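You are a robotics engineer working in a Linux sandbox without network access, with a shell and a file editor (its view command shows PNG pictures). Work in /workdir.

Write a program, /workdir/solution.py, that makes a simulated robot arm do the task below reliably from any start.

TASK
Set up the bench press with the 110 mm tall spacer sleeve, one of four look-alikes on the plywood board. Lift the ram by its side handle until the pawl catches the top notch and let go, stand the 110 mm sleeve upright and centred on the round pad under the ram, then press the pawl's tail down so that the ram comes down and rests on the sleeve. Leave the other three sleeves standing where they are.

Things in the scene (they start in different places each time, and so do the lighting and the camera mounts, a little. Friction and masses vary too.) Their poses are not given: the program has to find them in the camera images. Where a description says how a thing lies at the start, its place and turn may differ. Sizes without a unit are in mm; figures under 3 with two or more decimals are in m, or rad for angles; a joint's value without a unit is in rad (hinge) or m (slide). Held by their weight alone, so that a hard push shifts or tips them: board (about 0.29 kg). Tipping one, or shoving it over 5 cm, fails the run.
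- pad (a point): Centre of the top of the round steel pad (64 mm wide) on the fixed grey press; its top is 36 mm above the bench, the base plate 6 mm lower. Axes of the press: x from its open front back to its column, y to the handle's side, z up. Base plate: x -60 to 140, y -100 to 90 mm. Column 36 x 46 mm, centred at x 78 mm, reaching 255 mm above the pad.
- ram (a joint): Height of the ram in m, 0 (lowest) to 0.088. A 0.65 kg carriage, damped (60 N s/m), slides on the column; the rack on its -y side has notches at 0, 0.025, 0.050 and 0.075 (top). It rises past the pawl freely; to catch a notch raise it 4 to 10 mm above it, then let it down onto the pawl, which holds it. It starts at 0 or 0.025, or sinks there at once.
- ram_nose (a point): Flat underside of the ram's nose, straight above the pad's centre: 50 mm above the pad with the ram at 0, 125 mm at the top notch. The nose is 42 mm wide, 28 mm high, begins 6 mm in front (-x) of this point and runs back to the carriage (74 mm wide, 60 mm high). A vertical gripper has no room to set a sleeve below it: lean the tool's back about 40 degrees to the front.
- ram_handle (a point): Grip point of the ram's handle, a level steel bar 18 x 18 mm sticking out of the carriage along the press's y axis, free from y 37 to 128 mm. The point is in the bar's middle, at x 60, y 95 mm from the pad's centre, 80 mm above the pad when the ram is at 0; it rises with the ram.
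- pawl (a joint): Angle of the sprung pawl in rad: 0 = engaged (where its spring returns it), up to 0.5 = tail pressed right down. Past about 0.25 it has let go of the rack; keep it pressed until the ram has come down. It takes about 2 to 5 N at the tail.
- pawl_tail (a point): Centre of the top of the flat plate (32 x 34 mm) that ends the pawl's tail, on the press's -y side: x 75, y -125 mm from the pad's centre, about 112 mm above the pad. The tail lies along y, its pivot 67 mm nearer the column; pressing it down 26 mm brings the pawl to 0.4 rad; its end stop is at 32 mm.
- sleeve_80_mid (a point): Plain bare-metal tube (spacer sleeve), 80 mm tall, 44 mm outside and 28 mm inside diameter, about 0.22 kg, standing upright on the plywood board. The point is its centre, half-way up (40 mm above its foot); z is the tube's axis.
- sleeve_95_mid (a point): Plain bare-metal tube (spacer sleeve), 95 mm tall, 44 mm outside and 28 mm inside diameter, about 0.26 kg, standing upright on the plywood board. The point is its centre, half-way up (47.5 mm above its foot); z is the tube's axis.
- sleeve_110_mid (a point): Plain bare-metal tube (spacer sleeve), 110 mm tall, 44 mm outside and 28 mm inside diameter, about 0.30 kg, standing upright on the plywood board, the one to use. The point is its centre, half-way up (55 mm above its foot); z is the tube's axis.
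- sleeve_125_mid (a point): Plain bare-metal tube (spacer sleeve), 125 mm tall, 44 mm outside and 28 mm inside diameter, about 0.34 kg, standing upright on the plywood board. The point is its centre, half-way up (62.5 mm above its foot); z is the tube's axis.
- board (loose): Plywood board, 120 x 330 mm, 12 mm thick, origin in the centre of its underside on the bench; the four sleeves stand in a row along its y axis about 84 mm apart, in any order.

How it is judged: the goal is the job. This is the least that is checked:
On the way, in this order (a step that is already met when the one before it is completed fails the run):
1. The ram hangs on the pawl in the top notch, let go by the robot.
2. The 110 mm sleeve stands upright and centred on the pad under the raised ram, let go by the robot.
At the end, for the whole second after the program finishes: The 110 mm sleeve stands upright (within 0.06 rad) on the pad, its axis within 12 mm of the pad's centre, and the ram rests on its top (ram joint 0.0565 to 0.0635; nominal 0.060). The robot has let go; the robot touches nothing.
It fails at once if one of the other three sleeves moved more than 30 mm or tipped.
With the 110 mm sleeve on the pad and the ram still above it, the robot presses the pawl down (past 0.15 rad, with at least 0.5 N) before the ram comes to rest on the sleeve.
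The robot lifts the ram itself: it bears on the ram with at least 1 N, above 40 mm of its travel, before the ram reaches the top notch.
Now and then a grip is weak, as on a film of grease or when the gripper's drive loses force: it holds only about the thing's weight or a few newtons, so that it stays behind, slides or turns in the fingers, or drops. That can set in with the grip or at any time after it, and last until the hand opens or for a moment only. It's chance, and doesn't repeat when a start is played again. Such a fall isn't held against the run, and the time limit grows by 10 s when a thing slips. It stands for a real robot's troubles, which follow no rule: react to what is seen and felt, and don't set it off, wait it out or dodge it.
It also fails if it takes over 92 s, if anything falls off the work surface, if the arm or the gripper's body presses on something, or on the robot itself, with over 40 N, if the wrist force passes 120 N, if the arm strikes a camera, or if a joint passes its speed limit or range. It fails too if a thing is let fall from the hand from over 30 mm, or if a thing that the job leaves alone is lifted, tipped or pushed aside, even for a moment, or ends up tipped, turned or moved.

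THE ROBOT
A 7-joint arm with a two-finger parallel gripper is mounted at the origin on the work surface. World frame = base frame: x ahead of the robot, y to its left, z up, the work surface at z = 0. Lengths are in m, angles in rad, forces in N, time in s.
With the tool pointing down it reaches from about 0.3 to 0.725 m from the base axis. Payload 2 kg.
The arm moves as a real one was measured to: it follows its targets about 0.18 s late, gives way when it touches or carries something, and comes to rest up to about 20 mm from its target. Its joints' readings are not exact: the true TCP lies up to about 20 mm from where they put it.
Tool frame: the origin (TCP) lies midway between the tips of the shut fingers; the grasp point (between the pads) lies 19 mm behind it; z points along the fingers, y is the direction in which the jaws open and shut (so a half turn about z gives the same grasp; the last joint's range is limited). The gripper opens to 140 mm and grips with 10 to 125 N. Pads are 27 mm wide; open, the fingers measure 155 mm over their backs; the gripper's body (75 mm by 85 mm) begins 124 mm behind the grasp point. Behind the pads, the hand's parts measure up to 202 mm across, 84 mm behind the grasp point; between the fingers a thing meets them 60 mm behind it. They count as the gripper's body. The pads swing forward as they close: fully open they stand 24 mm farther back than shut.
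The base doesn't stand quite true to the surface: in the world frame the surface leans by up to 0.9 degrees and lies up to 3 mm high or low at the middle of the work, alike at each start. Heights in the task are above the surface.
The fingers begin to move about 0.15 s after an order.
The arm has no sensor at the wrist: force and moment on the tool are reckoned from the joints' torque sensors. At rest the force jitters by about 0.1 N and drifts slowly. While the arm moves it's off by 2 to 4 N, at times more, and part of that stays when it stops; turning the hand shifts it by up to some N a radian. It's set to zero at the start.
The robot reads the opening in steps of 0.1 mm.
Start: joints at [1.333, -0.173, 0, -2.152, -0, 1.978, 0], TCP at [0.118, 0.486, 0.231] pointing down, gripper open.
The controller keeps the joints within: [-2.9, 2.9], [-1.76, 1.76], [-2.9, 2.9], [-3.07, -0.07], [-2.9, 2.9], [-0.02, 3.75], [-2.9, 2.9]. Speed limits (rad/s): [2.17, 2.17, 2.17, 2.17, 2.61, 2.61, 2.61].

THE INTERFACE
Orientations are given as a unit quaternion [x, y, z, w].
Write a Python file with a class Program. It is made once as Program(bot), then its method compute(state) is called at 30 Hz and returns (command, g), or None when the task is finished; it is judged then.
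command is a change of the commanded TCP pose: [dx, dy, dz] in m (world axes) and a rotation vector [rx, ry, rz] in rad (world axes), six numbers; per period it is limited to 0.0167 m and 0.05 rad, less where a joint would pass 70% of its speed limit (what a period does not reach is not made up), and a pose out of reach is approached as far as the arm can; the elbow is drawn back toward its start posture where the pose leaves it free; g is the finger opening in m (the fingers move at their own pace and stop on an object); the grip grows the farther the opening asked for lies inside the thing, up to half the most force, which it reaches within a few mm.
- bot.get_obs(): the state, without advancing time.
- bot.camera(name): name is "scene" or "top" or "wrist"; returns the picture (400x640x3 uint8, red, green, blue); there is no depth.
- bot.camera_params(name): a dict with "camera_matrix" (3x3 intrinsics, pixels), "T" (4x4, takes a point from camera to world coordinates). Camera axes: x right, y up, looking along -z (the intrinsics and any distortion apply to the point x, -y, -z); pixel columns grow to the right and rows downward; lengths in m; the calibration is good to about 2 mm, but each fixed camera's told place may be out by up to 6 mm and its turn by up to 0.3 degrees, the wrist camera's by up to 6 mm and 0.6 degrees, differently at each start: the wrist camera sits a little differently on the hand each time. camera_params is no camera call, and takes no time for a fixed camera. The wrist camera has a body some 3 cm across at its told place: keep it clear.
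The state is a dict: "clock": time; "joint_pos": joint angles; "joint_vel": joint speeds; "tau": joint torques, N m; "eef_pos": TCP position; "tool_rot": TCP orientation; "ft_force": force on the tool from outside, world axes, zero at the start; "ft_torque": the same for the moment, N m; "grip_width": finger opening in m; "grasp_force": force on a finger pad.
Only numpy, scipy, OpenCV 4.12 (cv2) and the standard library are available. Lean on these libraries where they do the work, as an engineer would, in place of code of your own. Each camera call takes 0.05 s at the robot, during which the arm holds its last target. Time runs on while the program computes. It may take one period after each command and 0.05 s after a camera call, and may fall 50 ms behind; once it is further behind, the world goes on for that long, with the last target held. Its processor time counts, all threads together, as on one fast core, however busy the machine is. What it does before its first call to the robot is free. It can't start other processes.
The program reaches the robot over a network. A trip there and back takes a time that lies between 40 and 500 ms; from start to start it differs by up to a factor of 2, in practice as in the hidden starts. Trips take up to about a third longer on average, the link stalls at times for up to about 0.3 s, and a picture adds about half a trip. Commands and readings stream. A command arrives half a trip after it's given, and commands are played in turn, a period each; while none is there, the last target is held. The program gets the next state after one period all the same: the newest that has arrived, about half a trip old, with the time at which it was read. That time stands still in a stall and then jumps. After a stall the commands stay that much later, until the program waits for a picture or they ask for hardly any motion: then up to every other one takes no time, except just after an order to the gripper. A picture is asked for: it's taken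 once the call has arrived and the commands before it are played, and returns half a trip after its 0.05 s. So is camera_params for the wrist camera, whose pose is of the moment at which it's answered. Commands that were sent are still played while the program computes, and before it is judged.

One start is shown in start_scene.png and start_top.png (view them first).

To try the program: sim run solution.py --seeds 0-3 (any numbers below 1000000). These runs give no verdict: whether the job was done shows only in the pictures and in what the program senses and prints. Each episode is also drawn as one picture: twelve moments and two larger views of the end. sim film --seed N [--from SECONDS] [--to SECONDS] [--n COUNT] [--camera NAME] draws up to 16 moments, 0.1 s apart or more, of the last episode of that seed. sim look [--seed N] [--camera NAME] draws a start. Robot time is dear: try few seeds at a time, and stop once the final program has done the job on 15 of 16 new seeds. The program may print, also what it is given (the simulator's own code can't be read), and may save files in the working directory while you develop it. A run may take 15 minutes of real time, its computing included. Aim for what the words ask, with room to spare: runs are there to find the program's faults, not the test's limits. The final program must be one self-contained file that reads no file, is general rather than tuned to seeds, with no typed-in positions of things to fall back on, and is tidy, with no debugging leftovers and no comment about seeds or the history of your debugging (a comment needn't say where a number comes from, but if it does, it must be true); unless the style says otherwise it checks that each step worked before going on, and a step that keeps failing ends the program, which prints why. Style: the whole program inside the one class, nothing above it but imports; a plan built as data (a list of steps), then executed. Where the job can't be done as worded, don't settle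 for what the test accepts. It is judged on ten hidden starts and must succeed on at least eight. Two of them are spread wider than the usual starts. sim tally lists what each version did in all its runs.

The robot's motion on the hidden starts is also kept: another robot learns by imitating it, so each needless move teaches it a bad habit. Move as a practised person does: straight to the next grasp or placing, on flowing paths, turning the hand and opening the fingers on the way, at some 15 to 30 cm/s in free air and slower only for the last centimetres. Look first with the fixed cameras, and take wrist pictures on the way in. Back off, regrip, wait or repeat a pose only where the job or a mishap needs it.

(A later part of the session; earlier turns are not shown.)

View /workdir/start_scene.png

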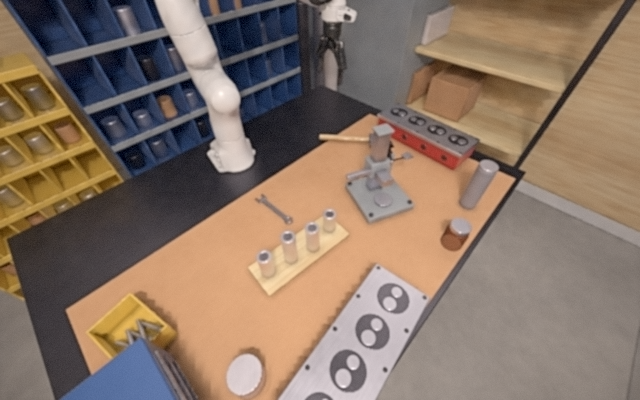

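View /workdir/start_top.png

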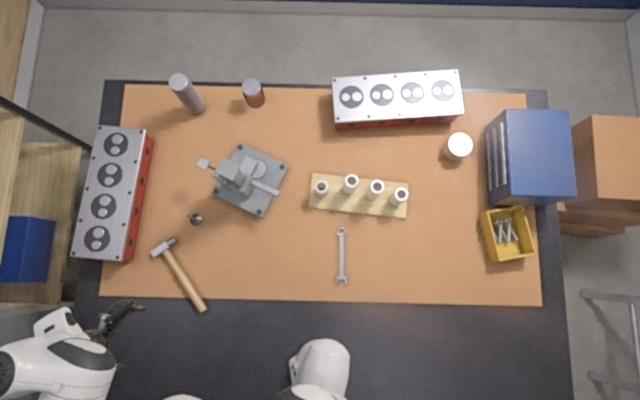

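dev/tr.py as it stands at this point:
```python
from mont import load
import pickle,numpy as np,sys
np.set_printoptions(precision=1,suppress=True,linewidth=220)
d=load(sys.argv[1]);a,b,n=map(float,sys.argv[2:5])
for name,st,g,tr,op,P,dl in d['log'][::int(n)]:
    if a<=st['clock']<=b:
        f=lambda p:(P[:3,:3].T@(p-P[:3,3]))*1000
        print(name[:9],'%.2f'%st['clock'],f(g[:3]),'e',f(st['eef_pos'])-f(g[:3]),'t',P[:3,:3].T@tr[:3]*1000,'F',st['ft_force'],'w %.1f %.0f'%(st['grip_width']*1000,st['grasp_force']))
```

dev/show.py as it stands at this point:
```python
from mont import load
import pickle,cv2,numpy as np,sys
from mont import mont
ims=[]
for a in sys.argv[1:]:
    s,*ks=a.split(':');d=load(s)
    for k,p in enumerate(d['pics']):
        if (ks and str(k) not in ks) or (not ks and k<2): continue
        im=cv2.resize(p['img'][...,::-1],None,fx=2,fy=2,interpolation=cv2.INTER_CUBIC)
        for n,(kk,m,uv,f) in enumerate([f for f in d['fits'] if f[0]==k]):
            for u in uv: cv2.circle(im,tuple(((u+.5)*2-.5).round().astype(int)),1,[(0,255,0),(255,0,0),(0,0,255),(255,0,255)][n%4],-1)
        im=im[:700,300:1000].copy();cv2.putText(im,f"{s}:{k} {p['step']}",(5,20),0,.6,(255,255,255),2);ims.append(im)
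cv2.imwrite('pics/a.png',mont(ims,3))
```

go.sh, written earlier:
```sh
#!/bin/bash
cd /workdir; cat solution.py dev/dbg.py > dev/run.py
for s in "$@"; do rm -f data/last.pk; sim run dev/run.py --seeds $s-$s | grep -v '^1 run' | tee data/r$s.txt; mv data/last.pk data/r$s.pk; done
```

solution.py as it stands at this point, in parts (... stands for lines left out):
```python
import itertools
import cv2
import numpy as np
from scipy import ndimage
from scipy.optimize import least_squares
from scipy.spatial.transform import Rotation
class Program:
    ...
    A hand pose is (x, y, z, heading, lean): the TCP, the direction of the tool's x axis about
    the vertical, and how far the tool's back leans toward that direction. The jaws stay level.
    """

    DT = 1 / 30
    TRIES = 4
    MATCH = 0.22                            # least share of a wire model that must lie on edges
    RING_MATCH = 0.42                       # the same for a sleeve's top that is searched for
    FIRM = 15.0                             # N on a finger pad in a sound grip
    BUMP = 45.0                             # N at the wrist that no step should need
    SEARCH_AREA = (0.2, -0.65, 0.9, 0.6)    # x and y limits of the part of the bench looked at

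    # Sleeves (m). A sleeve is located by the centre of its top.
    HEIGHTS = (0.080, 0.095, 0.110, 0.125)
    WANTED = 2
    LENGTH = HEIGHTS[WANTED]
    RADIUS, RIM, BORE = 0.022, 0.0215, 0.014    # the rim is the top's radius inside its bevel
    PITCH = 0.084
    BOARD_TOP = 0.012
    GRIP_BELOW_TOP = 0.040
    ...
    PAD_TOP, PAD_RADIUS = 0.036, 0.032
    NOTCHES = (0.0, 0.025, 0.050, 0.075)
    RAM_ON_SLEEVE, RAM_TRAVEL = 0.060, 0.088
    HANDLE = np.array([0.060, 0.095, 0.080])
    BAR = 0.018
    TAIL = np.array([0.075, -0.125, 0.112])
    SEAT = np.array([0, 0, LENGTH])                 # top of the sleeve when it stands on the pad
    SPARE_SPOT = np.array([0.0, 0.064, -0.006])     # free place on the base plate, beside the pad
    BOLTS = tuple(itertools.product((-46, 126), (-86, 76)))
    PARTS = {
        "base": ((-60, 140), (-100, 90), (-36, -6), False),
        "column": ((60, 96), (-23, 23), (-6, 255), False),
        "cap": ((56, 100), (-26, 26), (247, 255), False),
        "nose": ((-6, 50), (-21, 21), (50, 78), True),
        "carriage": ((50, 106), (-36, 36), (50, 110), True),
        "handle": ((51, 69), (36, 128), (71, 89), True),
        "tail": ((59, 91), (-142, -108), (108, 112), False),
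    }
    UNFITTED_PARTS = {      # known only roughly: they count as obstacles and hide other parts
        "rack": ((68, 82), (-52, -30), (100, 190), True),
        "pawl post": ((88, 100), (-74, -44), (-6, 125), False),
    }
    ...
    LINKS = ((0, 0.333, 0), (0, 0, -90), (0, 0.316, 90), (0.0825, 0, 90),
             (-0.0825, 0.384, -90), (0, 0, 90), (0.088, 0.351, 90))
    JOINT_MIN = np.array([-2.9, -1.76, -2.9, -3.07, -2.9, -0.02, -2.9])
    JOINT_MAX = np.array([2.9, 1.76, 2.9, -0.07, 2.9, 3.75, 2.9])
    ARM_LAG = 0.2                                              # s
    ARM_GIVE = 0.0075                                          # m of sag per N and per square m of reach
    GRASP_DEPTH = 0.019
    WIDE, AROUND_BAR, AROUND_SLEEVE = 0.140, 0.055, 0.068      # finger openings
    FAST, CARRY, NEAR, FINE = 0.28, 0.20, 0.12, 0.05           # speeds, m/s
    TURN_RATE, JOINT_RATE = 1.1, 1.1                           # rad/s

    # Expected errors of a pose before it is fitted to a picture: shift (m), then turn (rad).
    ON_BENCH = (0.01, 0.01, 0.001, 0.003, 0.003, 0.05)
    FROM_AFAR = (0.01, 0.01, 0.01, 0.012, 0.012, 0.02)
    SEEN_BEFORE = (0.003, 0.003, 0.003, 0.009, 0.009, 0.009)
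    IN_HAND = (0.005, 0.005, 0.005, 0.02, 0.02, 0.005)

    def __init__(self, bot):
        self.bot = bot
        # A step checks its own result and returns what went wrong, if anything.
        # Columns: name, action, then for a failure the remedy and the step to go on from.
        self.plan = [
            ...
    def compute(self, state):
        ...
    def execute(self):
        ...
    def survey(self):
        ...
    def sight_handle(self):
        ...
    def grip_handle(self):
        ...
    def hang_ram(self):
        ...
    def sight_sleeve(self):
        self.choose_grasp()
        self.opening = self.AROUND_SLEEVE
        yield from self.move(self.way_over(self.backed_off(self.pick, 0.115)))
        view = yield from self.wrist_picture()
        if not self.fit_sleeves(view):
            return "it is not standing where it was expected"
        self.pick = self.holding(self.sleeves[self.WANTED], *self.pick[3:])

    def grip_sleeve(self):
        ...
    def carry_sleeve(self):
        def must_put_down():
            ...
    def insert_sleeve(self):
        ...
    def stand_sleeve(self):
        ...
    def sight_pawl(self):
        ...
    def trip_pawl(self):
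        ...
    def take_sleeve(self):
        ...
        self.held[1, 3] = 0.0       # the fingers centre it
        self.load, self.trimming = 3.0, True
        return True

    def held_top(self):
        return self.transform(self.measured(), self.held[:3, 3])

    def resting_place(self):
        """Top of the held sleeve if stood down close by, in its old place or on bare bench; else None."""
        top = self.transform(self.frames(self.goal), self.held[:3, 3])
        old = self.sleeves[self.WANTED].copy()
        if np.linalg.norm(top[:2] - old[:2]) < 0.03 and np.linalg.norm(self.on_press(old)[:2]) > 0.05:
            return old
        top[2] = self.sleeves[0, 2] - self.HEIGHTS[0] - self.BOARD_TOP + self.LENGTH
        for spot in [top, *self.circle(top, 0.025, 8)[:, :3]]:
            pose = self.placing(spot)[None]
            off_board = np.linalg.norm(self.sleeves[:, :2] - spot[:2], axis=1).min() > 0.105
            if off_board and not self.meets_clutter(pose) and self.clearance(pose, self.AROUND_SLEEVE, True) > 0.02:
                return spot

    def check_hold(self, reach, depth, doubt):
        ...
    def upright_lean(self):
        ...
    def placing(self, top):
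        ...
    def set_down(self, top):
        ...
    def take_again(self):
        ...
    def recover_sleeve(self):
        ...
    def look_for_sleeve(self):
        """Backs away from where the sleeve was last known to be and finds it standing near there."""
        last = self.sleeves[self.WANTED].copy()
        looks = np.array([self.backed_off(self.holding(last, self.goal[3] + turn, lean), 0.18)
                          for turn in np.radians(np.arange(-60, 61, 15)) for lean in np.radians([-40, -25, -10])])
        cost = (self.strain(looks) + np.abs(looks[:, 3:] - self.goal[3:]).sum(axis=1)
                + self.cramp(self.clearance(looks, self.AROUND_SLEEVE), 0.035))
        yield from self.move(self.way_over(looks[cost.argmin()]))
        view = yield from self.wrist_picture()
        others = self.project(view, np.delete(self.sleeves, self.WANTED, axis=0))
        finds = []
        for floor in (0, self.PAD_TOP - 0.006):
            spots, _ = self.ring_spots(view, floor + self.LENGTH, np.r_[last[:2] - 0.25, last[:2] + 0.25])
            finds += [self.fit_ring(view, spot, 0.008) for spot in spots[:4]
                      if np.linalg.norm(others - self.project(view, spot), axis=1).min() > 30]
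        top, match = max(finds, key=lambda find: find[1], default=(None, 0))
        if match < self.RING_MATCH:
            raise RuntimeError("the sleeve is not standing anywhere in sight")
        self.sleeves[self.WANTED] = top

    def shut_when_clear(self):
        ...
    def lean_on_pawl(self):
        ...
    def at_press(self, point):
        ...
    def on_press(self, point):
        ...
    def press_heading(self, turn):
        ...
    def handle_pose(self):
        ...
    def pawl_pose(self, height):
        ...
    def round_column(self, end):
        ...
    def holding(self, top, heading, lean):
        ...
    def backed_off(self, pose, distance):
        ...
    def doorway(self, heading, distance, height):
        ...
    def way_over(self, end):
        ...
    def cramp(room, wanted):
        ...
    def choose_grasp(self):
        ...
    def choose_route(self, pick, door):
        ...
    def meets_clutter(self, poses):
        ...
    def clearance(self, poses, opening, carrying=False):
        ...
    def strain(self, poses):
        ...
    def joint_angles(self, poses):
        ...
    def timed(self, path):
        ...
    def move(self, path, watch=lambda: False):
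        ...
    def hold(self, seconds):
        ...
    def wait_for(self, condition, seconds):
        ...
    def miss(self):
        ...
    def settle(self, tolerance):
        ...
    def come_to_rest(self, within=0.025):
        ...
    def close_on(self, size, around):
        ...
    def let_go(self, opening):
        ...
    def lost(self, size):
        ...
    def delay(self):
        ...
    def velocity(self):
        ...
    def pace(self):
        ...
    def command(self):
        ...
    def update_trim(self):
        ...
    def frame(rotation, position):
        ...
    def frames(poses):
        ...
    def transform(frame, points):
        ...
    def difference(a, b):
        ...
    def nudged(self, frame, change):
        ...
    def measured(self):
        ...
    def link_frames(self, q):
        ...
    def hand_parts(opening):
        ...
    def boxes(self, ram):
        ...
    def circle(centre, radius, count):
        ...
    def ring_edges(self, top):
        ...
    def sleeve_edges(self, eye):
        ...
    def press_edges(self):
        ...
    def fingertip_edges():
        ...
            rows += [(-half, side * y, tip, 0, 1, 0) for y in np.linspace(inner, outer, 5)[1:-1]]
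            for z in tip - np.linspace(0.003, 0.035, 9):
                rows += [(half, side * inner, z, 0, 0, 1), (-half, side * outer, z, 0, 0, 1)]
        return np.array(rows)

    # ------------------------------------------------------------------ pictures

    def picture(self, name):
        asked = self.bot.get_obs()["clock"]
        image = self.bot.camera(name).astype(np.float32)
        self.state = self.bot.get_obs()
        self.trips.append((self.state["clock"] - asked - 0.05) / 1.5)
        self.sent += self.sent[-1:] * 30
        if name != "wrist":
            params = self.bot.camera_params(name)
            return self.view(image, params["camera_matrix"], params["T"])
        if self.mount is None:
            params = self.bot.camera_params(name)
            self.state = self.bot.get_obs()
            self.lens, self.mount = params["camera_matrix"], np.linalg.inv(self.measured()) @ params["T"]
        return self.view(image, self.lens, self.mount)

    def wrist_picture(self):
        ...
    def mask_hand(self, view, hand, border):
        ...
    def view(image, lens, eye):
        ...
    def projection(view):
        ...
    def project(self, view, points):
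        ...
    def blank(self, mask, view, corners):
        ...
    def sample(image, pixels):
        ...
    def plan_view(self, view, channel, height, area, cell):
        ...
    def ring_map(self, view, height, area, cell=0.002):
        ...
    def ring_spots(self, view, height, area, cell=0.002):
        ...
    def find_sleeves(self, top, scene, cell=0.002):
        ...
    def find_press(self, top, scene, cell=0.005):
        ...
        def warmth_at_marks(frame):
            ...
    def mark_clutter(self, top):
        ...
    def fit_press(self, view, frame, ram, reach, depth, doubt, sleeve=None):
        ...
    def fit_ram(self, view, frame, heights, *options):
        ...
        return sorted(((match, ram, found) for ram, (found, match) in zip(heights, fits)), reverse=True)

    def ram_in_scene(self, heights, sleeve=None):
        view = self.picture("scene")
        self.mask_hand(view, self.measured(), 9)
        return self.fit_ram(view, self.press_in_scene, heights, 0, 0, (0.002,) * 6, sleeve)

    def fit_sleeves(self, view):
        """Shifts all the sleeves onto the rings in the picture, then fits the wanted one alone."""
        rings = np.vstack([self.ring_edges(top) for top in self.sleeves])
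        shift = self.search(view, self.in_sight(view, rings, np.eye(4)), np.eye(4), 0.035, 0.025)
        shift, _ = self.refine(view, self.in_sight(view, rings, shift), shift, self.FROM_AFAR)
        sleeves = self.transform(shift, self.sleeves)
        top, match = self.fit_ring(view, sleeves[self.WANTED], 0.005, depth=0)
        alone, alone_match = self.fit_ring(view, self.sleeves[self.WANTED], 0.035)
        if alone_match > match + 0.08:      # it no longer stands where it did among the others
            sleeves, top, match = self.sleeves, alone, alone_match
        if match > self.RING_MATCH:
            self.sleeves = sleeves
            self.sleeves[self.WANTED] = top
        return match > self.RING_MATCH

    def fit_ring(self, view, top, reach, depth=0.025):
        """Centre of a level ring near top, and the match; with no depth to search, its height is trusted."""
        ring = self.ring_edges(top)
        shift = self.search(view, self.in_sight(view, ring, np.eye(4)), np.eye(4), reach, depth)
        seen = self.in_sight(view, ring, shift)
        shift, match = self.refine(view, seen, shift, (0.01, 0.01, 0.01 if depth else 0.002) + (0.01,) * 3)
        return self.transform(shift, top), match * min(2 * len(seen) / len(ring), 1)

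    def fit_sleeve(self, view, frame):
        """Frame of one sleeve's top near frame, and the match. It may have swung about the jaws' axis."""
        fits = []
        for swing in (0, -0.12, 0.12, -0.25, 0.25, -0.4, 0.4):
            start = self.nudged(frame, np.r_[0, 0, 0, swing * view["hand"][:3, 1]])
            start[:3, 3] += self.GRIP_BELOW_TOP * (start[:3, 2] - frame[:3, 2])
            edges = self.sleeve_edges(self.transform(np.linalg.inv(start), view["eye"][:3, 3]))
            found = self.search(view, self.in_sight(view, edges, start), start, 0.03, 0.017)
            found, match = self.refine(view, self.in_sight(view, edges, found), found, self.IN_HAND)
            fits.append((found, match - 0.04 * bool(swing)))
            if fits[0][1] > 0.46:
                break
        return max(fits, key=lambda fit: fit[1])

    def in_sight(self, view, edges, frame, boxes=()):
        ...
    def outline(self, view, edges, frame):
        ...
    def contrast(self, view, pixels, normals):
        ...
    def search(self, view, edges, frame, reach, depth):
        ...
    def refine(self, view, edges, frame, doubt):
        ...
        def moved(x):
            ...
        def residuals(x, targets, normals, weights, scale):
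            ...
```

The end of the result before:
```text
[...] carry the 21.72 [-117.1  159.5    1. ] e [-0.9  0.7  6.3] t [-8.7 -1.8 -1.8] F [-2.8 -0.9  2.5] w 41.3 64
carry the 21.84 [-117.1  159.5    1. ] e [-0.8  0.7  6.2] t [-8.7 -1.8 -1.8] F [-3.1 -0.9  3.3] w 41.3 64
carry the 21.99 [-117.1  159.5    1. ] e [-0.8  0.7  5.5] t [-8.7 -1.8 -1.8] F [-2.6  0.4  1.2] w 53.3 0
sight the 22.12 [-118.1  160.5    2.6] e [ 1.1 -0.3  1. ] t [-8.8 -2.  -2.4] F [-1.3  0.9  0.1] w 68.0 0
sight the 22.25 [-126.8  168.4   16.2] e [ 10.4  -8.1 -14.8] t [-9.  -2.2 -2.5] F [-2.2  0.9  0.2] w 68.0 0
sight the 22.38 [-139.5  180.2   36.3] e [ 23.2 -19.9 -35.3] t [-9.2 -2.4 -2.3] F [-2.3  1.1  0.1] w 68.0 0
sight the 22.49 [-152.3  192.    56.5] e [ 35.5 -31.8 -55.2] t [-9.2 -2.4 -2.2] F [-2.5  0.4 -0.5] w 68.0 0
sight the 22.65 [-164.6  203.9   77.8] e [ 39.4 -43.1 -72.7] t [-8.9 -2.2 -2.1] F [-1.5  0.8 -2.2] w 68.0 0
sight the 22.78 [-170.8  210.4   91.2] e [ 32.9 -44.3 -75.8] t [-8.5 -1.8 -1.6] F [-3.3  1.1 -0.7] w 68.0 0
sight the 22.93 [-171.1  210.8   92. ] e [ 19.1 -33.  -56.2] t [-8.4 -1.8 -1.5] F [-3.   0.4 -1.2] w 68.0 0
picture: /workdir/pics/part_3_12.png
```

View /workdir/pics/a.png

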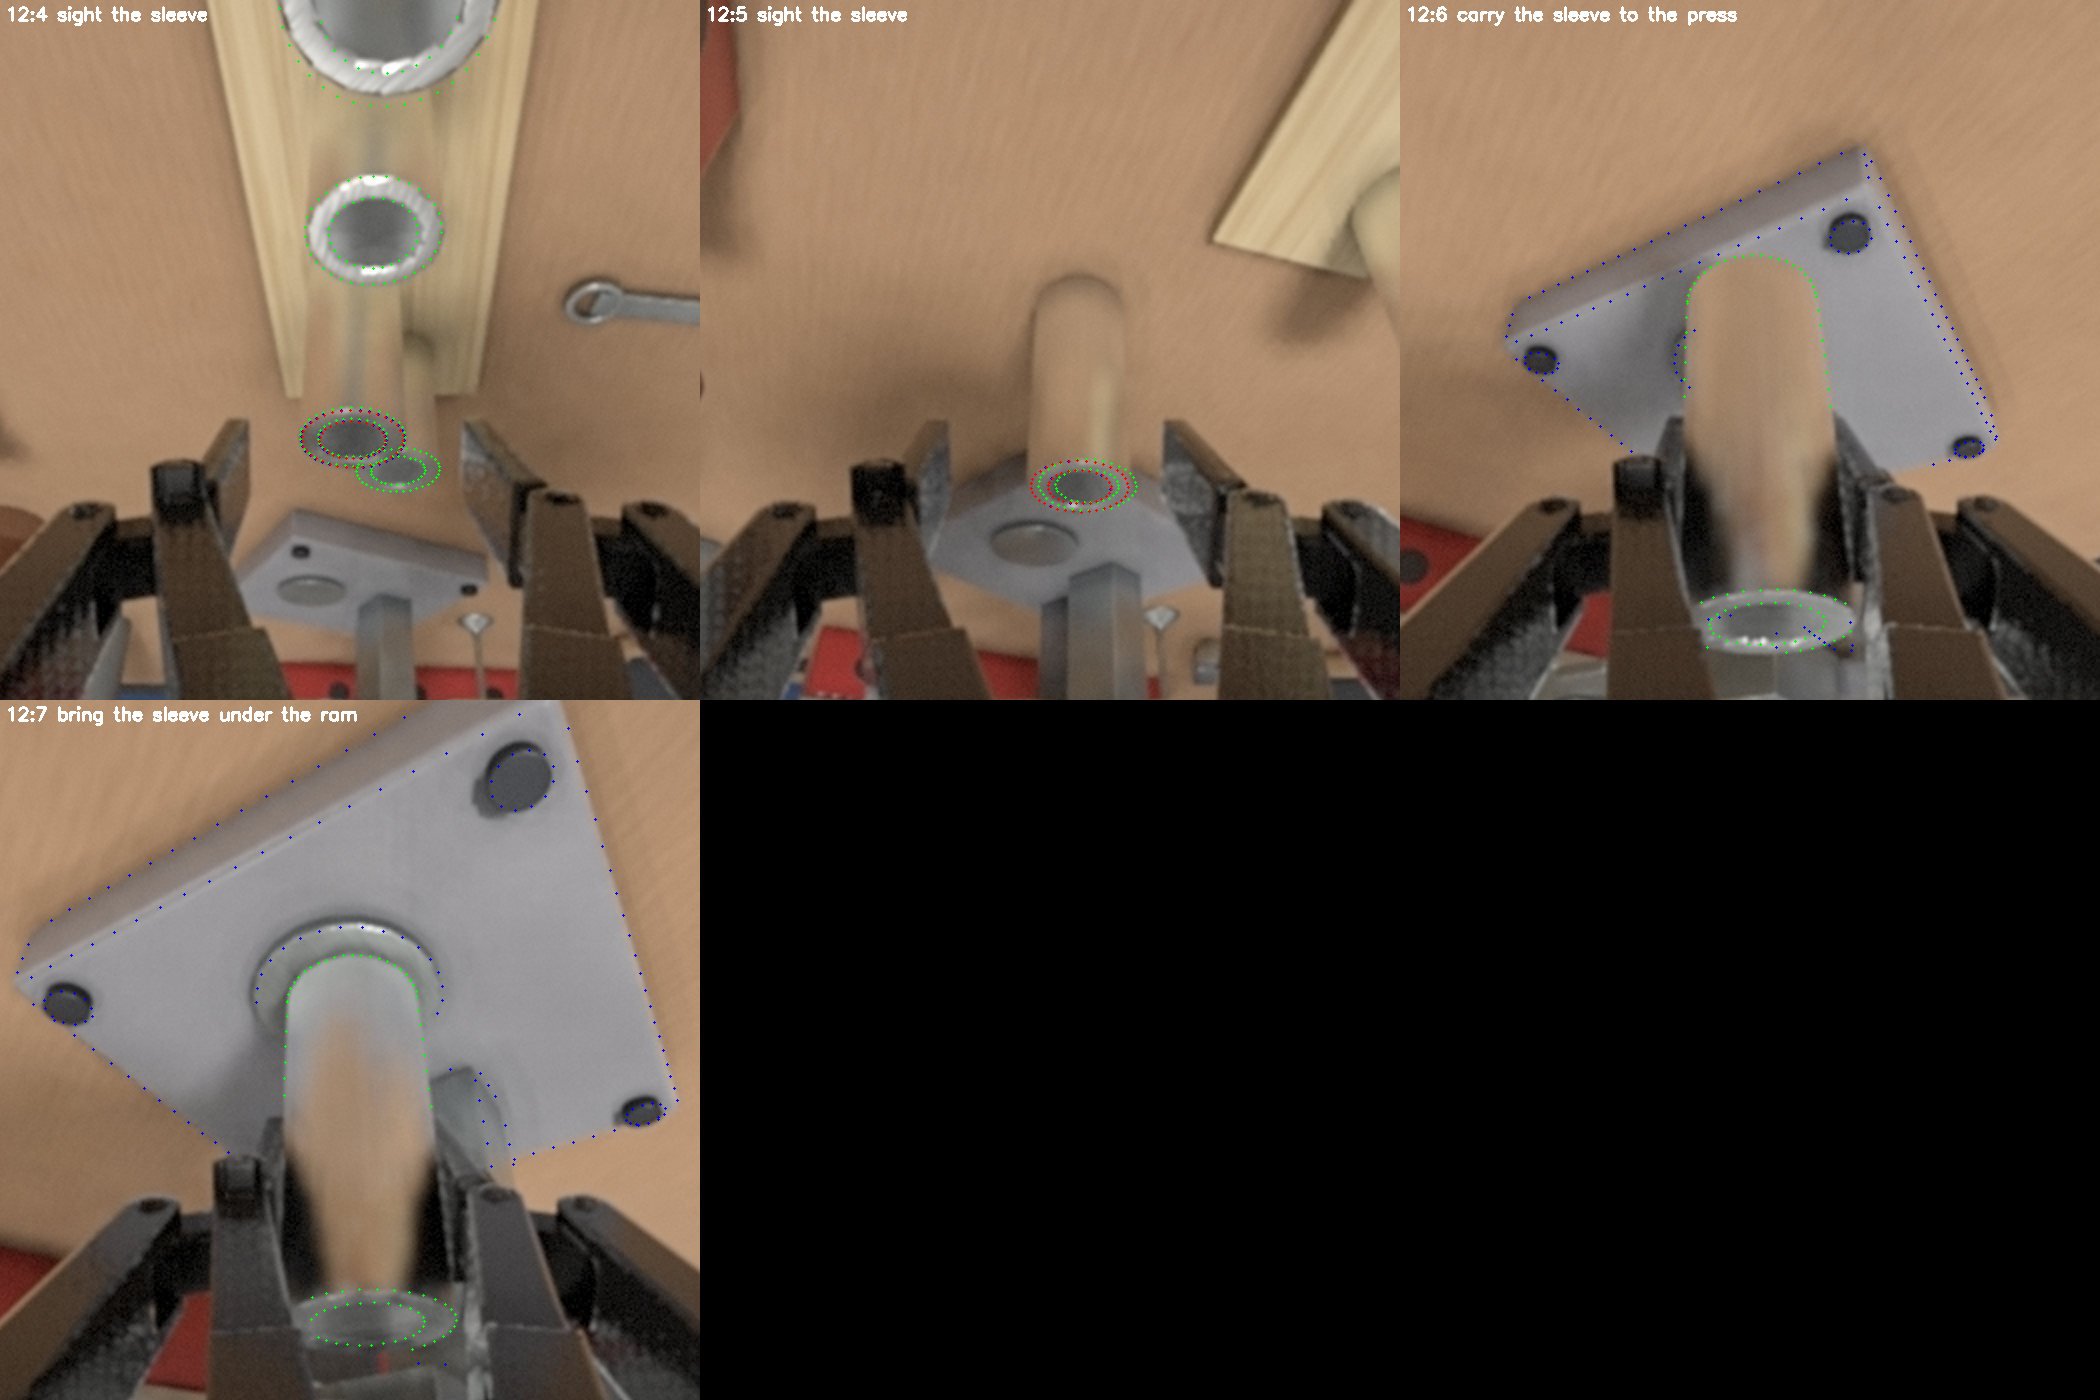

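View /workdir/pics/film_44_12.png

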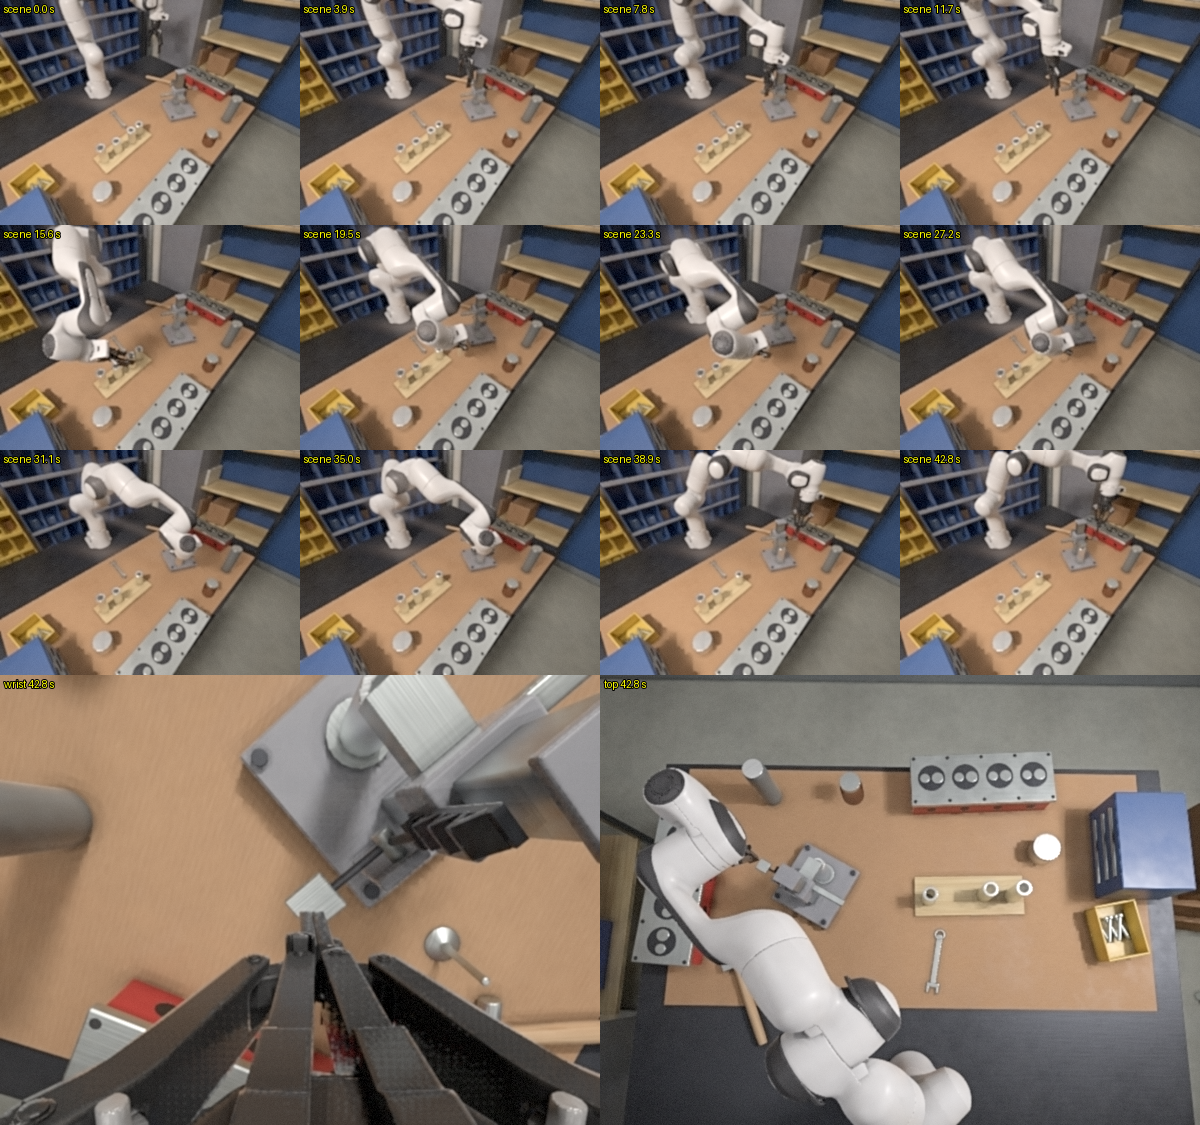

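```bash
cd /workdir && python3 - <<'E'
s=open('solution.py').read()
def rep(a,b):
    global s
    assert s.count(a)==1,a
    s=s.replace(a,b)
a=s.index("    def fit_sleeves(self, view):");b=s.index("    def fit_sleeve(self, view, frame):")
s=s[:a]+'''    def fit_row(self, view):
        """Tops of all four sleeves, shifted together onto the rings in the picture."""
        rings = np.vstack([self.ring_edges(top) for top in self.sleeves])
        shift = self.search(view, self.in_sight(view, rings, np.eye(4)), np.eye(4), 0.035, 0.025)
        shift, _ = self.refine(view, self.in_sight(view, rings, shift), shift, self.FROM_AFAR)
        return self.transform(shift, self.sleeves)

    def fit_ring(self, view, top, reach):
        """Centre of a level ring near top and at its height, and the match."""
        ring = self.ring_edges(top)
        shift = self.search(view, self.in_sight(view, ring, np.eye(4)), np.eye(4), reach, 0)
        seen = self.in_sight(view, ring, shift)
        shift, match = self.refine(view, seen, shift, self.STANDING)
        return self.transform(shift, top), match * min(2 * len(seen) / len(ring), 1)

'''+s[b:]
rep('''        if not self.fit_sleeves(view):
            return "it is not standing where it was expected"
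        self.pick = self.holding(self.sleeves[self.WANTED], *self.pick[3:])
''','''        untouched = self.held is None
        sleeves = self.fit_row(view) if untouched else self.sleeves
        top, match = self.fit_ring(view, sleeves[self.WANTED], 0.005 if untouched else 0.02)
        if match < self.RING_MATCH:
            return "it is not standing where it was expected"
        self.sleeves = sleeves
        self.sleeves[self.WANTED] = top
        self.pick = self.holding(top, *self.pick[3:])
''')
rep('''    IN_HAND = (''','''    STANDING = (0.01, 0.01, 0.002, 0.01, 0.01, 0.01)
    IN_HAND = (''')
rep("RING_MATCH = 0.42                       # the same for a sleeve's top that is searched for","RING_MATCH = 0.36                       # the same for a sleeve's top")
rep('''        top[2] = self.sleeves[0, 2] - self.HEIGHTS[0] - self.BOARD_TOP + self.LENGTH
''','''        top[2] = self.bench_level() + self.LENGTH
''')
rep('''    def resting_place(self):''','''    def bench_level(self):
        return self.sleeves[0, 2] - self.HEIGHTS[0] - self.BOARD_TOP

    def resting_place(self):''')
rep('''        for floor in (0, self.PAD_TOP - 0.006):
''','''        for floor in self.bench_level() + np.array([0, self.BOARD_TOP, self.PAD_TOP - 0.003]):
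''')
open('solution.py','w').write(s)
d=open('dev/dbg.py').read()
a=d.index("    def fit_sleeves(s");b=d.index("    def picture(s")
d=d[:a]+'''    def fit_ring(s,view,top,reach):
        t,m=super().fit_ring(view,top,reach); print('   ring d',(t-top)*1000,(t-s.sleeves[2])*1000,'m %.2f'%m,'pick',np.degrees(s.pick[3:])); return t,m
'''+d[b:]
open('dev/dbg.py','w').write(d)
E
grep -n "ring d\|sleeves d" data/r*.txt | cut -c1-170; F="('carry',0.35,12,0.047)" dev/go.sh 13;  F="('bring',0.5,12,0.047)" dev/go.sh 16
```

```text
data/r0.txt:13:       ring d [-0.8  3.2 -1.4] onpress [-35.2 322.2  77.2] m 0.70
data/r0.txt:16:       ring d [ 0.3 -0.4  0.9] onpress [-49.7  58.5 128.2] m 0.64
data/r0.txt:20:       ring d [-1.7  0.4 -0. ] onpress [  1.8   0.3 110. ] m 0.59
data/r1.txt:13:       pic 0.22 moved 3.2   sleeves d [  3.  -14.6 -12.4] [  1.1 -19.2  -8.8] m 0.53 0.68 pick [ 74.9 -40. ]
data/r10.txt:19:       pic 0.16 moved 1.0   sleeves d [  0.5 -13.4  -9.9] [  0.5 -16.7  -7.3] m 0.60 0.75 pick [ 92.9 -35. ]
data/r10.txt:26:       pic 0.22 moved 1.0   sleeves d [-1.3 -0.6 -4.2] [-1.1 -0.4 -5.7] m 0.64 0.64 pick [116.2 -35. ]
data/r11.txt:13:       pic 0.34 moved 2.3   sleeves d [  5.9 -10.9  -9.4] [  4.5 -13.   -8. ] m [0.51, 0.63, 0.64] pick [ 80.5 -40. ]
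data/r12.txt:13:       pic 0.26 moved 2.5   sleeves d [  1.5 -11.2  -9.4] [  0.9 -14.1  -8. ] m [0.4, 0.5, 0.51] pick [ 87. -40.]
data/r12.txt:18:       pic 0.25 moved 0.5   sleeves d [-3.8  7.9 -6.4] [-7.   7.4 -4.9] m [0.38, 0.44, 0.44] pick [104.7 -40. ]
data/r14.txt:13:       pic 0.20 moved 1.4   sleeves d [ -4.   -9.7 -12.9] [ -3.5  -9.7 -13.4] m [0.42, 0.54, 0.53] pick [112.6 -35. ]
data/r15.txt:13:       pic 0.19 moved 2.1   sleeves d [  0.9 -11.1  -6.5] [ -0.6 -14.   -3.3] m [0.49, 0.6, 0.63] pick [ 75.5 -35. ]
data/r2.txt:13:       pic 0.27 moved 2.5   sleeves d [-5.1 -5.4 -9.6] [ -4.5 -10.2  -7.1] m 0.56 0.76 pick [100.1 -40. ]
data/r3.txt:13:       pic 0.24 moved 4.5   sleeves d [  1.2  -8.6 -11.1] [-1.7 -9.9 -9. ] m 0.66 0.73 pick [ 14.8 -40. ]
data/r4.txt:13:       pic 0.25 moved 2.9   sleeves d [  3.6 -10.8  -7.4] [  2.  -13.5  -6.2] m 0.46 0.57 pick [ 75.6 -40. ]
data/r5.txt:13:       pic 0.26 moved 6.8   sleeves d [-3.2 -5.9 -9.2] [-3.8 -9.8 -7. ] m 0.54 0.66 pick [ 61.2 -40. ]
data/r6.txt:13:       pic 0.33 moved 4.5   sleeves d [ -0.6  -5.6 -12.2] [ -2.3  -6.5 -11.1] m 0.60 0.64 pick [ 68.4 -40. ]
data/r7.txt:13:       pic 0.29 moved 3.3   sleeves d [ -0.3  -0.9 -15.3] [ -2.4  -2.1 -12.8] m 0.60 0.72 pick [ 71.6 -40. ]
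data/r8.txt:13:       pic 0.32 moved 4.8   sleeves d [  1.1  -0.6 -12.6] [ -1.4  -2.3 -10.5] m 0.54 0.51 pick [ 74.1 -40. ]
data/r9.txt:13:       pic 0.21 moved 3.7   sleeves d [ -5.6  -9.9 -14.6] [ -8.8 -10.4 -12.7] m 0.61 0.63 pick [ 55.9 -40. ]
seed 13: ran (25.73 s, 1.18 s of it while the program computed)
  peaks (forces smoothed over 0.04 s; joint_speed as a share of its limit): {'wrist_N': 16.46, 'joint_speed': 0.42}
  printed:
    0.0 survey the bench
       pic 0.14 moved 0.0   pic 0.26 moved 0.0   press d [-1.8 -2.7 -0.3] rot [ 0.2 -0.2 -1.3] ram 0.0 m [0.52, 0.49]
       press d [-4.8 -8.6  0.1] rot [ 0.1  0.  -0.2] ram 0.0 m [0.54, 0.47]
    0.7 sight the handle
       pic 0.25 moved 1.7   press d [  8.6 -14.8  -2.1] rot [-0.6 -1.1 -0.6] ram 0.0 m [0.51, 0.42]
    5.0 grip the handle
    7.1 hang the ram on the top notch
       pic 0.28 moved 0.5   press d [-1.   1.4  1.1] rot [-0.5  0.5 -0.1] ram 0.075 m [0.28, 0.37, 0.42, 0.45]
       pic 0.23 moved 0.0   press d [-0.1 -1.6  0.8] rot [ 0. -0.  0.] ram 0.075 m [0.41, 0.41, 0.43, 0.55]
    11.4 sight the sleeve
       pic 0.36 moved 3.4   ring d [ 0.3  0.7 -0.6] [ -8.8 -13.4 -12.7] m 0.76 pick [ 64.6 -40. ]
    15.6 grip the sleeve
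    18.3 carry the sleeve to the press
    Could not carry the sleeve to the press: the grip has gone weak.
       pic 0.40 moved 0.1   ring d [0. 0. 0.] [ 76.  248.  -12.5] m 0.00 pick [ 64.6 -40. ]
       ring d [0. 0. 0.] [202.  192.  -12.5] m 0.00 pick [ 64.6 -40. ]
       ring d [ 3.  -2.6 -1.4] [  41.  -224.6  -13.8] m 0.15 pick [ 64.6 -40. ]
       ring d [0. 0. 0.] [248.  128.   -0.5] m 0.00 pick [ 64.6 -40. ]
       ring d [0. 0. 0.] [190.  178.   -0.5] m 0.00 pick [ 64.6 -40. ]
       ring d [ 4.8 -2.7 -1.3] [  36.8 -224.7   -1.8] m 0.16 pick [ 64.6 -40. ]
       ring d [0. 0. 0.] [168.  148.   20.5] m 0.00 pick [ 64.6 -40. ]
       ring d [-3.8  0.4  0.1] [  20.2 -221.6   20.6] m 0.17 pick [ 64.6 -40. ]
       ring d [0. 0. 0.] [   2.  -250.    20.5] m 0.00 pick [ 64.6 -40. ]
    Giving up at 'carry the sleeve to the press': the sleeve is not standing anywhere in sight.
seed 13 drawn, picture: /workdir/pics/film_45_13.png
seed 16: ran (48.28 s, 2.2 s of it while the program computed)
  peaks (forces smoothed over 0.04 s; joint_speed as a share of its limit): {'wrist_N': 16.55, 'joint_speed': 0.48}
  printed:
    0.0 survey the bench
       pic 0.16 moved 0.0   pic 0.21 moved 0.0   press d [-0.1  2.  -0.9] rot [ 0.  -0.1  0.8] ram 0.025 m [0.48, 0.52]
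       press d [ 8.7  9.7 -5.9] rot [ 0.2 -0.1  0.8] ram 0.025 m [0.39, 0.51]
    0.6 sight the handle
       pic 0.22 moved 1.7   press d [19.8 -6.3  0.7] rot [ 0.4 -1.5 -0.2] ram 0.025 m [0.36, 0.45]
    4.9 grip the handle
    7.1 hang the ram on the top notch
       pic 0.30 moved 0.2   press d [-1.3  1.3  1.6] rot [-0.5 -0.1 -0.3] ram 0.075 m [0.3, 0.35, 0.35, 0.44]
    10.5 sight the sleeve
       pic 0.26 moved 1.5   ring d [ 1.7  1.3 -0.9] [11.5 -5.6 -3.9] m 0.60 pick [ 24.2 -40. ]
    13.5 grip the sleeve
    16.3 carry the sleeve to the press
       pic 0.22 moved 1.9   sleeve d [-0.9  1.9  2. ] rot [-0.2  0.   0. ] onpress [-46.2  66.5 134.2] [-43.   67.   24.2] m [0.54]
       press d [-10.3   1.9 -10.4] rot [ 1.   1.2 -0.1] m 0.37
    19.8 bring the sleeve under the ram
       pic 0.21 moved 0.6   sleeve d [  0.9   5.  -15.9] rot [-24.3  -5.2  -0.1] onpress [ -6.6  11.3 109.7] [-37.1  50.1  11.4] m [0.33, 0.35, 0.27, 0.44, 0.23, 0.5, 0.22]
       press d [ 1.8 -2.6  4.5] rot [-0.2  0.6  0.2] m 0.39
    Could not bring the sleeve under the ram: it has slid or turned in the fingers.
    28.5 sight the sleeve
       pic 0.23 moved 2.6   ring d [-2.  -1.2 -2.7] [-2.  -1.2 -2.7] m 0.58 pick [101.4 -40. ]
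    31.2 grip the sleeve
    33.4 carry the sleeve to the press
       pic 0.26 moved 2.3   sleeve d [-0.5  0.2  4.2] rot [-0.4 -0.5 -0. ] onpress [-36.   68.4 139. ] [-40.8  66.9  29.1] m [0.53]
       press d [-1.   0.5 -3.6] rot [ 0.4  0.2 -0.2] m 0.38
    35.3 bring the sleeve under the ram
       pic 0.23 moved 4.3   sleeve d [-0.6  0.4 -0.3] rot [ 0.3 -0.1  0. ] onpress [ -1.5   3.1 115.5] [-2.6  4.1  5.5] m [0.48]
       press d [ 1.  -1.1  0.7] rot [ 0.2  0.6 -0.1] m 0.39
    38.0 stand the sleeve on the pad
       pic 0.28 moved 0.1   press d [-0.4  0.4  0.3] rot [ 0.3  0.  -0.1] m 0.39
       sleeve d [-3.3 -0.2  4.5] rot [-0.8 -1.3 -0. ] onpress [  3.    1.5 114.4] [0.1 1.8 4.5] m [0.52]
    40.3 sight the pawl
       pic 0.23 moved 3.0   press d [2.7 4.1 9.4] rot [-0.1 -1.  -0.3] m 0.31
    43.8 trip the pawl
       pic 0.35 moved 23.5   press d [-0.2  0.7 -1.3] rot [ 0.1 -0.  -0. ] ram 0.06 m [0.34, 0.42, 0.51, 0.44]
    Done: the ram rests on the 110 mm sleeve.
seed 16 drawn, picture: /workdir/pics/film_46_16.png
```

```bash
cd /workdir && python3 dev/tr.py 13 18.3 22 3; python3 dev/tr.py 16 43.8 49 4;  python3 dev/show.py 13:5:6
```

View /workdir/pics/film_45_13.png

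```text
carry the 18.31 [-17.5 522.6  16.6] e [-1.7  2.4  0.8] t [1.5 2.4 4.3] F [ 0.2  0.8 -0.8] w 41.1 63
carry the 18.41 [-17.6 522.6  18.8] e [-1.5  2.5 -1.4] t [1.8 1.8 4.1] F [-0.   0.1  0.6] w 41.1 63
carry the 18.48 [-17.7 522.6  25.6] e [-1.4  2.5 -8.3] t [2.  1.4 4. ] F [-0.  -0.1  0.6] w 41.1 63
carry the 18.57 [-18.5 522.3  36.2] e [ -0.6   2.8 -18.8] t [2.2 1.1 3.8] F [-0.1 -0.1  0.7] w 41.1 63
carry the 18.71 [-23.2 519.3  46.1] e [  4.2   5.8 -28.7] t [2.3 0.9 3.8] F [ 0.3 -0.1  0.1] w 41.1 63
carry the 18.77 [-34.2 512.1  53.3] e [ 15.3  13.  -35.8] t [2.4 0.7 3.7] F [ 0.4 -0.  -1.6] w 41.1 63
carry the 18.90 [-49.6 502.   58.5] e [ 31.6  23.4 -40.8] t [2.4 0.2 3.9] F [ 0.7  0.5 -3. ] w 41.1 63
carry the 19.01 [-65.7 491.3  63.3] e [ 47.9  34.5 -43.6] t [ 2.3 -0.1  4. ] F [ 0.8 -0.2 -4.8] w 41.1 63
carry the 19.09 [-81.4 480.3  68.1] e [ 62.   46.2 -44.3] t [ 2.8 -0.3  4.2] F [ 0.6 -1.  -5.5] w 41.1 63
carry the 19.21 [-90.  472.1  70.7] e [ 65.2  53.9 -36. ] t [ 3.5 -0.8  4.6] F [-0.1 -1.  -0.7] w 47.1 0
carry the 19.29 [-90.8 471.7  68.7] e [ 61.2  50.3 -24. ] t [ 3.6 -1.1  4.6] F [ 1.   0.2 -0.3] w 47.1 0
carry the 19.39 [-93.  470.4  62.4] e [54.6 43.1 -6.9] t [ 3.6 -1.2  4.6] F [-1.2  1.1 -1.1] w 47.1 0
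carry the 19.51 [-96.  468.7  54.1] e [42.9 31.8 11.1] t [ 3.6 -1.2  4.5] F [ 0.6  1.  -0.3] w 44.7 0
carry the 19.58 [-97.  468.2  51.3] e [33.8 22.9 19.6] t [ 3.5 -1.2  4.3] F [-0.5  1.3  0.6] w 29.7 0
carry the 19.72 [-97.  468.2  51.3] e [17.4  6.7 27.5] t [ 3.3 -1.2  4.1] F [2.9 0.4 0.6] w 29.0 0
carry the 19.81 [-97.  468.2  51.3] e [12.4  0.6 28.6] t [ 2.9 -1.   3.5] F [ 1.8 -0.5  1.5] w 29.0 0
carry the 19.91 [-97.  468.2  51.3] e [11.5 -1.1 25.6] t [1.8 0.3 1.3] F [ 0.6 -0.9  2.4] w 29.0 0
carry the 20.00 [-97.  468.2  51.3] e [12.1 -1.6 20. ] t [-0.3  1.1  0.5] F [1.4 0.1 0.6] w 29.0 0
carry the 20.11 [-97.  468.2  51.3] e [12.6 -2.3 13. ] t [-2.1  1.2  0.2] F [ 2.2 -0.6  0.1] w 29.0 0
carry the 20.21 [-97.  468.2  51.3] e [12.3 -2.4  8.9] t [-3.8  1.3 -0. ] F [ 1.2 -1.5 -0. ] w 29.0 0
carry the 20.32 [-97.  468.2  51.3] e [11.1 -2.1  7.5] t [-4.9  1.2 -0.4] F [1.5 0.1 0.5] w 29.0 0
carry the 20.42 [-97.  468.2  51.3] e [ 9.3 -1.3  7.1] t [-5.4  1.  -1.6] F [ 1.9 -0.1  0.6] w 29.0 0
carry the 20.50 [-97.  468.2  51.3] e [ 7.4 -0.4  6.6] t [-5.6  1.  -2.7] F [ 1.8 -0.4  0.6] w 29.0 0
carry the 20.57 [-97.  468.2  51.3] e [5.5 0.2 6.1] t [-5.8  0.8 -3.6] F [ 2.  -0.4 -0.3] w 29.0 0
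carry the 20.71 [-97.  468.2  51.3] e [2.3 0.4 5. ] t [-5.9  0.8 -4.1] F [ 1.2 -1.4 -0. ] w 29.0 0
carry the 20.81 [-97.  468.2  51.3] e [0.3 0.2 4.3] t [-5.8  0.8 -4.3] F [ 1.5 -1.7 -0.5] w 29.0 0
carry the 20.92 [-97.  468.2  51.3] e [-1.1 -0.2  3.4] t [-5.5  0.9 -4.6] F [ 1.5 -1.6 -0.1] w 29.0 0
carry the 21.02 [-97.  468.2  51.3] e [-1.8 -0.4  2.4] t [-5.1  1.  -4.8] F [ 1.2 -1.4 -0.2] w 29.0 0
carry the 21.08 [-97.  468.2  51.3] e [-2.2 -0.5  1.7] t [-4.6  1.1 -4.9] F [ 1.1 -1.6  0. ] w 29.0 0
carry the 21.20 [-97.  468.2  51.3] e [-2.9 -0.5  0.5] t [-4.2  1.2 -4.9] F [ 0.8 -0.8  0.1] w 29.0 0
carry the 21.31 [-97.  468.2  51.3] e [-2.9 -0.5 -1.3] t [-3.8  1.2 -4.7] F [ 1.7 -0.7  1.4] w 38.9 0
carry the 21.41 [-97.  468.2  51.3] e [-1.9 -0.9 -4.4] t [-3.5  1.3 -4.2] F [1.1 0.  1.8] w 63.9 0
carry the 21.49 [-97.1 469.6  53. ] e [-1.1 -2.6 -8.5] t [-3.2  1.4 -3.6] F [ 2.2 -0.2  1.3] w 68.0 0
carry the 21.51 [-97.5 477.3  62. ] e [ -0.6 -10.3 -18. ] t [-3.2  1.5 -3.3] F [ 2.  -0.1  1.3] w 68.0 0
carry the 21.51 [-98.2 489.8  76.7] e [  0.1 -22.8 -32.6] t [-3.2  1.5 -3.3] F [ 2.  -0.1  1.3] w 68.0 0
carry the 21.80 [-98.9 502.7  91.9] e [  0.9 -35.1 -49.5] t [-3.   1.6 -1.9] F [ 2.  -0.1  1.4] w 68.0 0
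carry the 21.91 [-99.6 515.6 107.2] e [  1.3 -47.8 -64.3] t [-2.9  1.4 -0.3] F [ 2.  -0.2  1.5] w 68.0 0
trip the  43.92 [  73.4 -125.5  152.8] e [-4.2 -0.3 -3.2] t [-1.2 -0.7  2.5] F [ 0.8  0.3 -0.5] w 0.0 0
trip the  44.07 [  73.9 -126.7  145. ] e [-4.6  0.9  4.8] t [ 0.1 -0.6  3.6] F [ 0.8  0.5 -0.4] w 0.0 0
trip the  44.20 [  74.6 -129.   130. ] e [-5.5  3.2 19.8] t [ 0.9 -0.5  4.2] F [ 0.9  0.2 -0.6] w 0.0 0
trip the  44.32 [  75.  -130.   118.9] e [-5.6  3.5 30.7] t [ 1.3 -0.3  4.6] F [ 1.1 -0.6 -0.1] w 0.0 0
trip the  44.42 [  75.  -130.   110.8] e [-5.   2.5 36.3] t [ 1.7 -0.1  5.1] F [ 0.5 -1.1  0.6] w 0.0 0
trip the  44.60 [  75.  -130.   102.8] e [-2.7  0.8 31.7] t [ 1.7 -0.1  5.1] F [-0.3 -1.   0.4] w 0.0 0
trip the  44.62 [  75.  -130.    94.9] e [-2.2  0.7 37.4] t [ 1.7 -0.1  5.1] F [-0.8 -0.1  0.6] w 0.0 0
trip the  44.62 [  75. -130.   89.] e [-2.2  0.7 43.2] t [ 1.7 -0.1  5.1] F [-0.8 -0.1  0.6] w 0.0 0
trip the  44.97 [  75. -130.   88.] e [ 1.6  2.  22.7] t [ 1.7 -0.1  5.1] F [-0.5  0.1  2.7] w 0.0 2
trip the  45.88 [  75.  -130.    88.6] e [ 1.2  5.6 -1.6] t [ 1.7 -0.1  5.1] F [ 0.7 -1.1  5.3] w 0.0 1
trip the  46.02 [  75.  -130.    99.2] e [  1.2   5.6 -12.3] t [ 1.7 -0.1  5.1] F [ 0.5 -1.3  5.2] w 0.0 1
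trip the  46.16 [  75. -130.  120.] e [  1.2   5.6 -33.1] t [ 1.7 -0.1  5.1] F [ 0.5 -1.2  5.2] w 0.0 1
trip the  46.28 [  75.  -130.   141.3] e [  1.1   5.4 -53.8] t [ 1.7 -0.1  5.1] F [-0.5 -1.1  3.8] w 0.0 1
trip the  46.41 [  75.  -130.   158.4] e [  0.4   2.4 -64.3] t [ 1.7 -0.1  5.1] F [-0.4 -0.7  1.1] w 0.0 1
trip the  46.54 [  75. -130.  162.] e [  0.7   0.6 -52.2] t [ 1.7 -0.1  5.1] F [-1.5 -0.2  1.5] w 0.0 1
trip the  46.68 [  75. -130.  162.] e [ -1.   -0.3 -30.3] t [ 1.7 -0.1  5.1] F [ 1.3  0.8 -0.2] w 0.0 0
```

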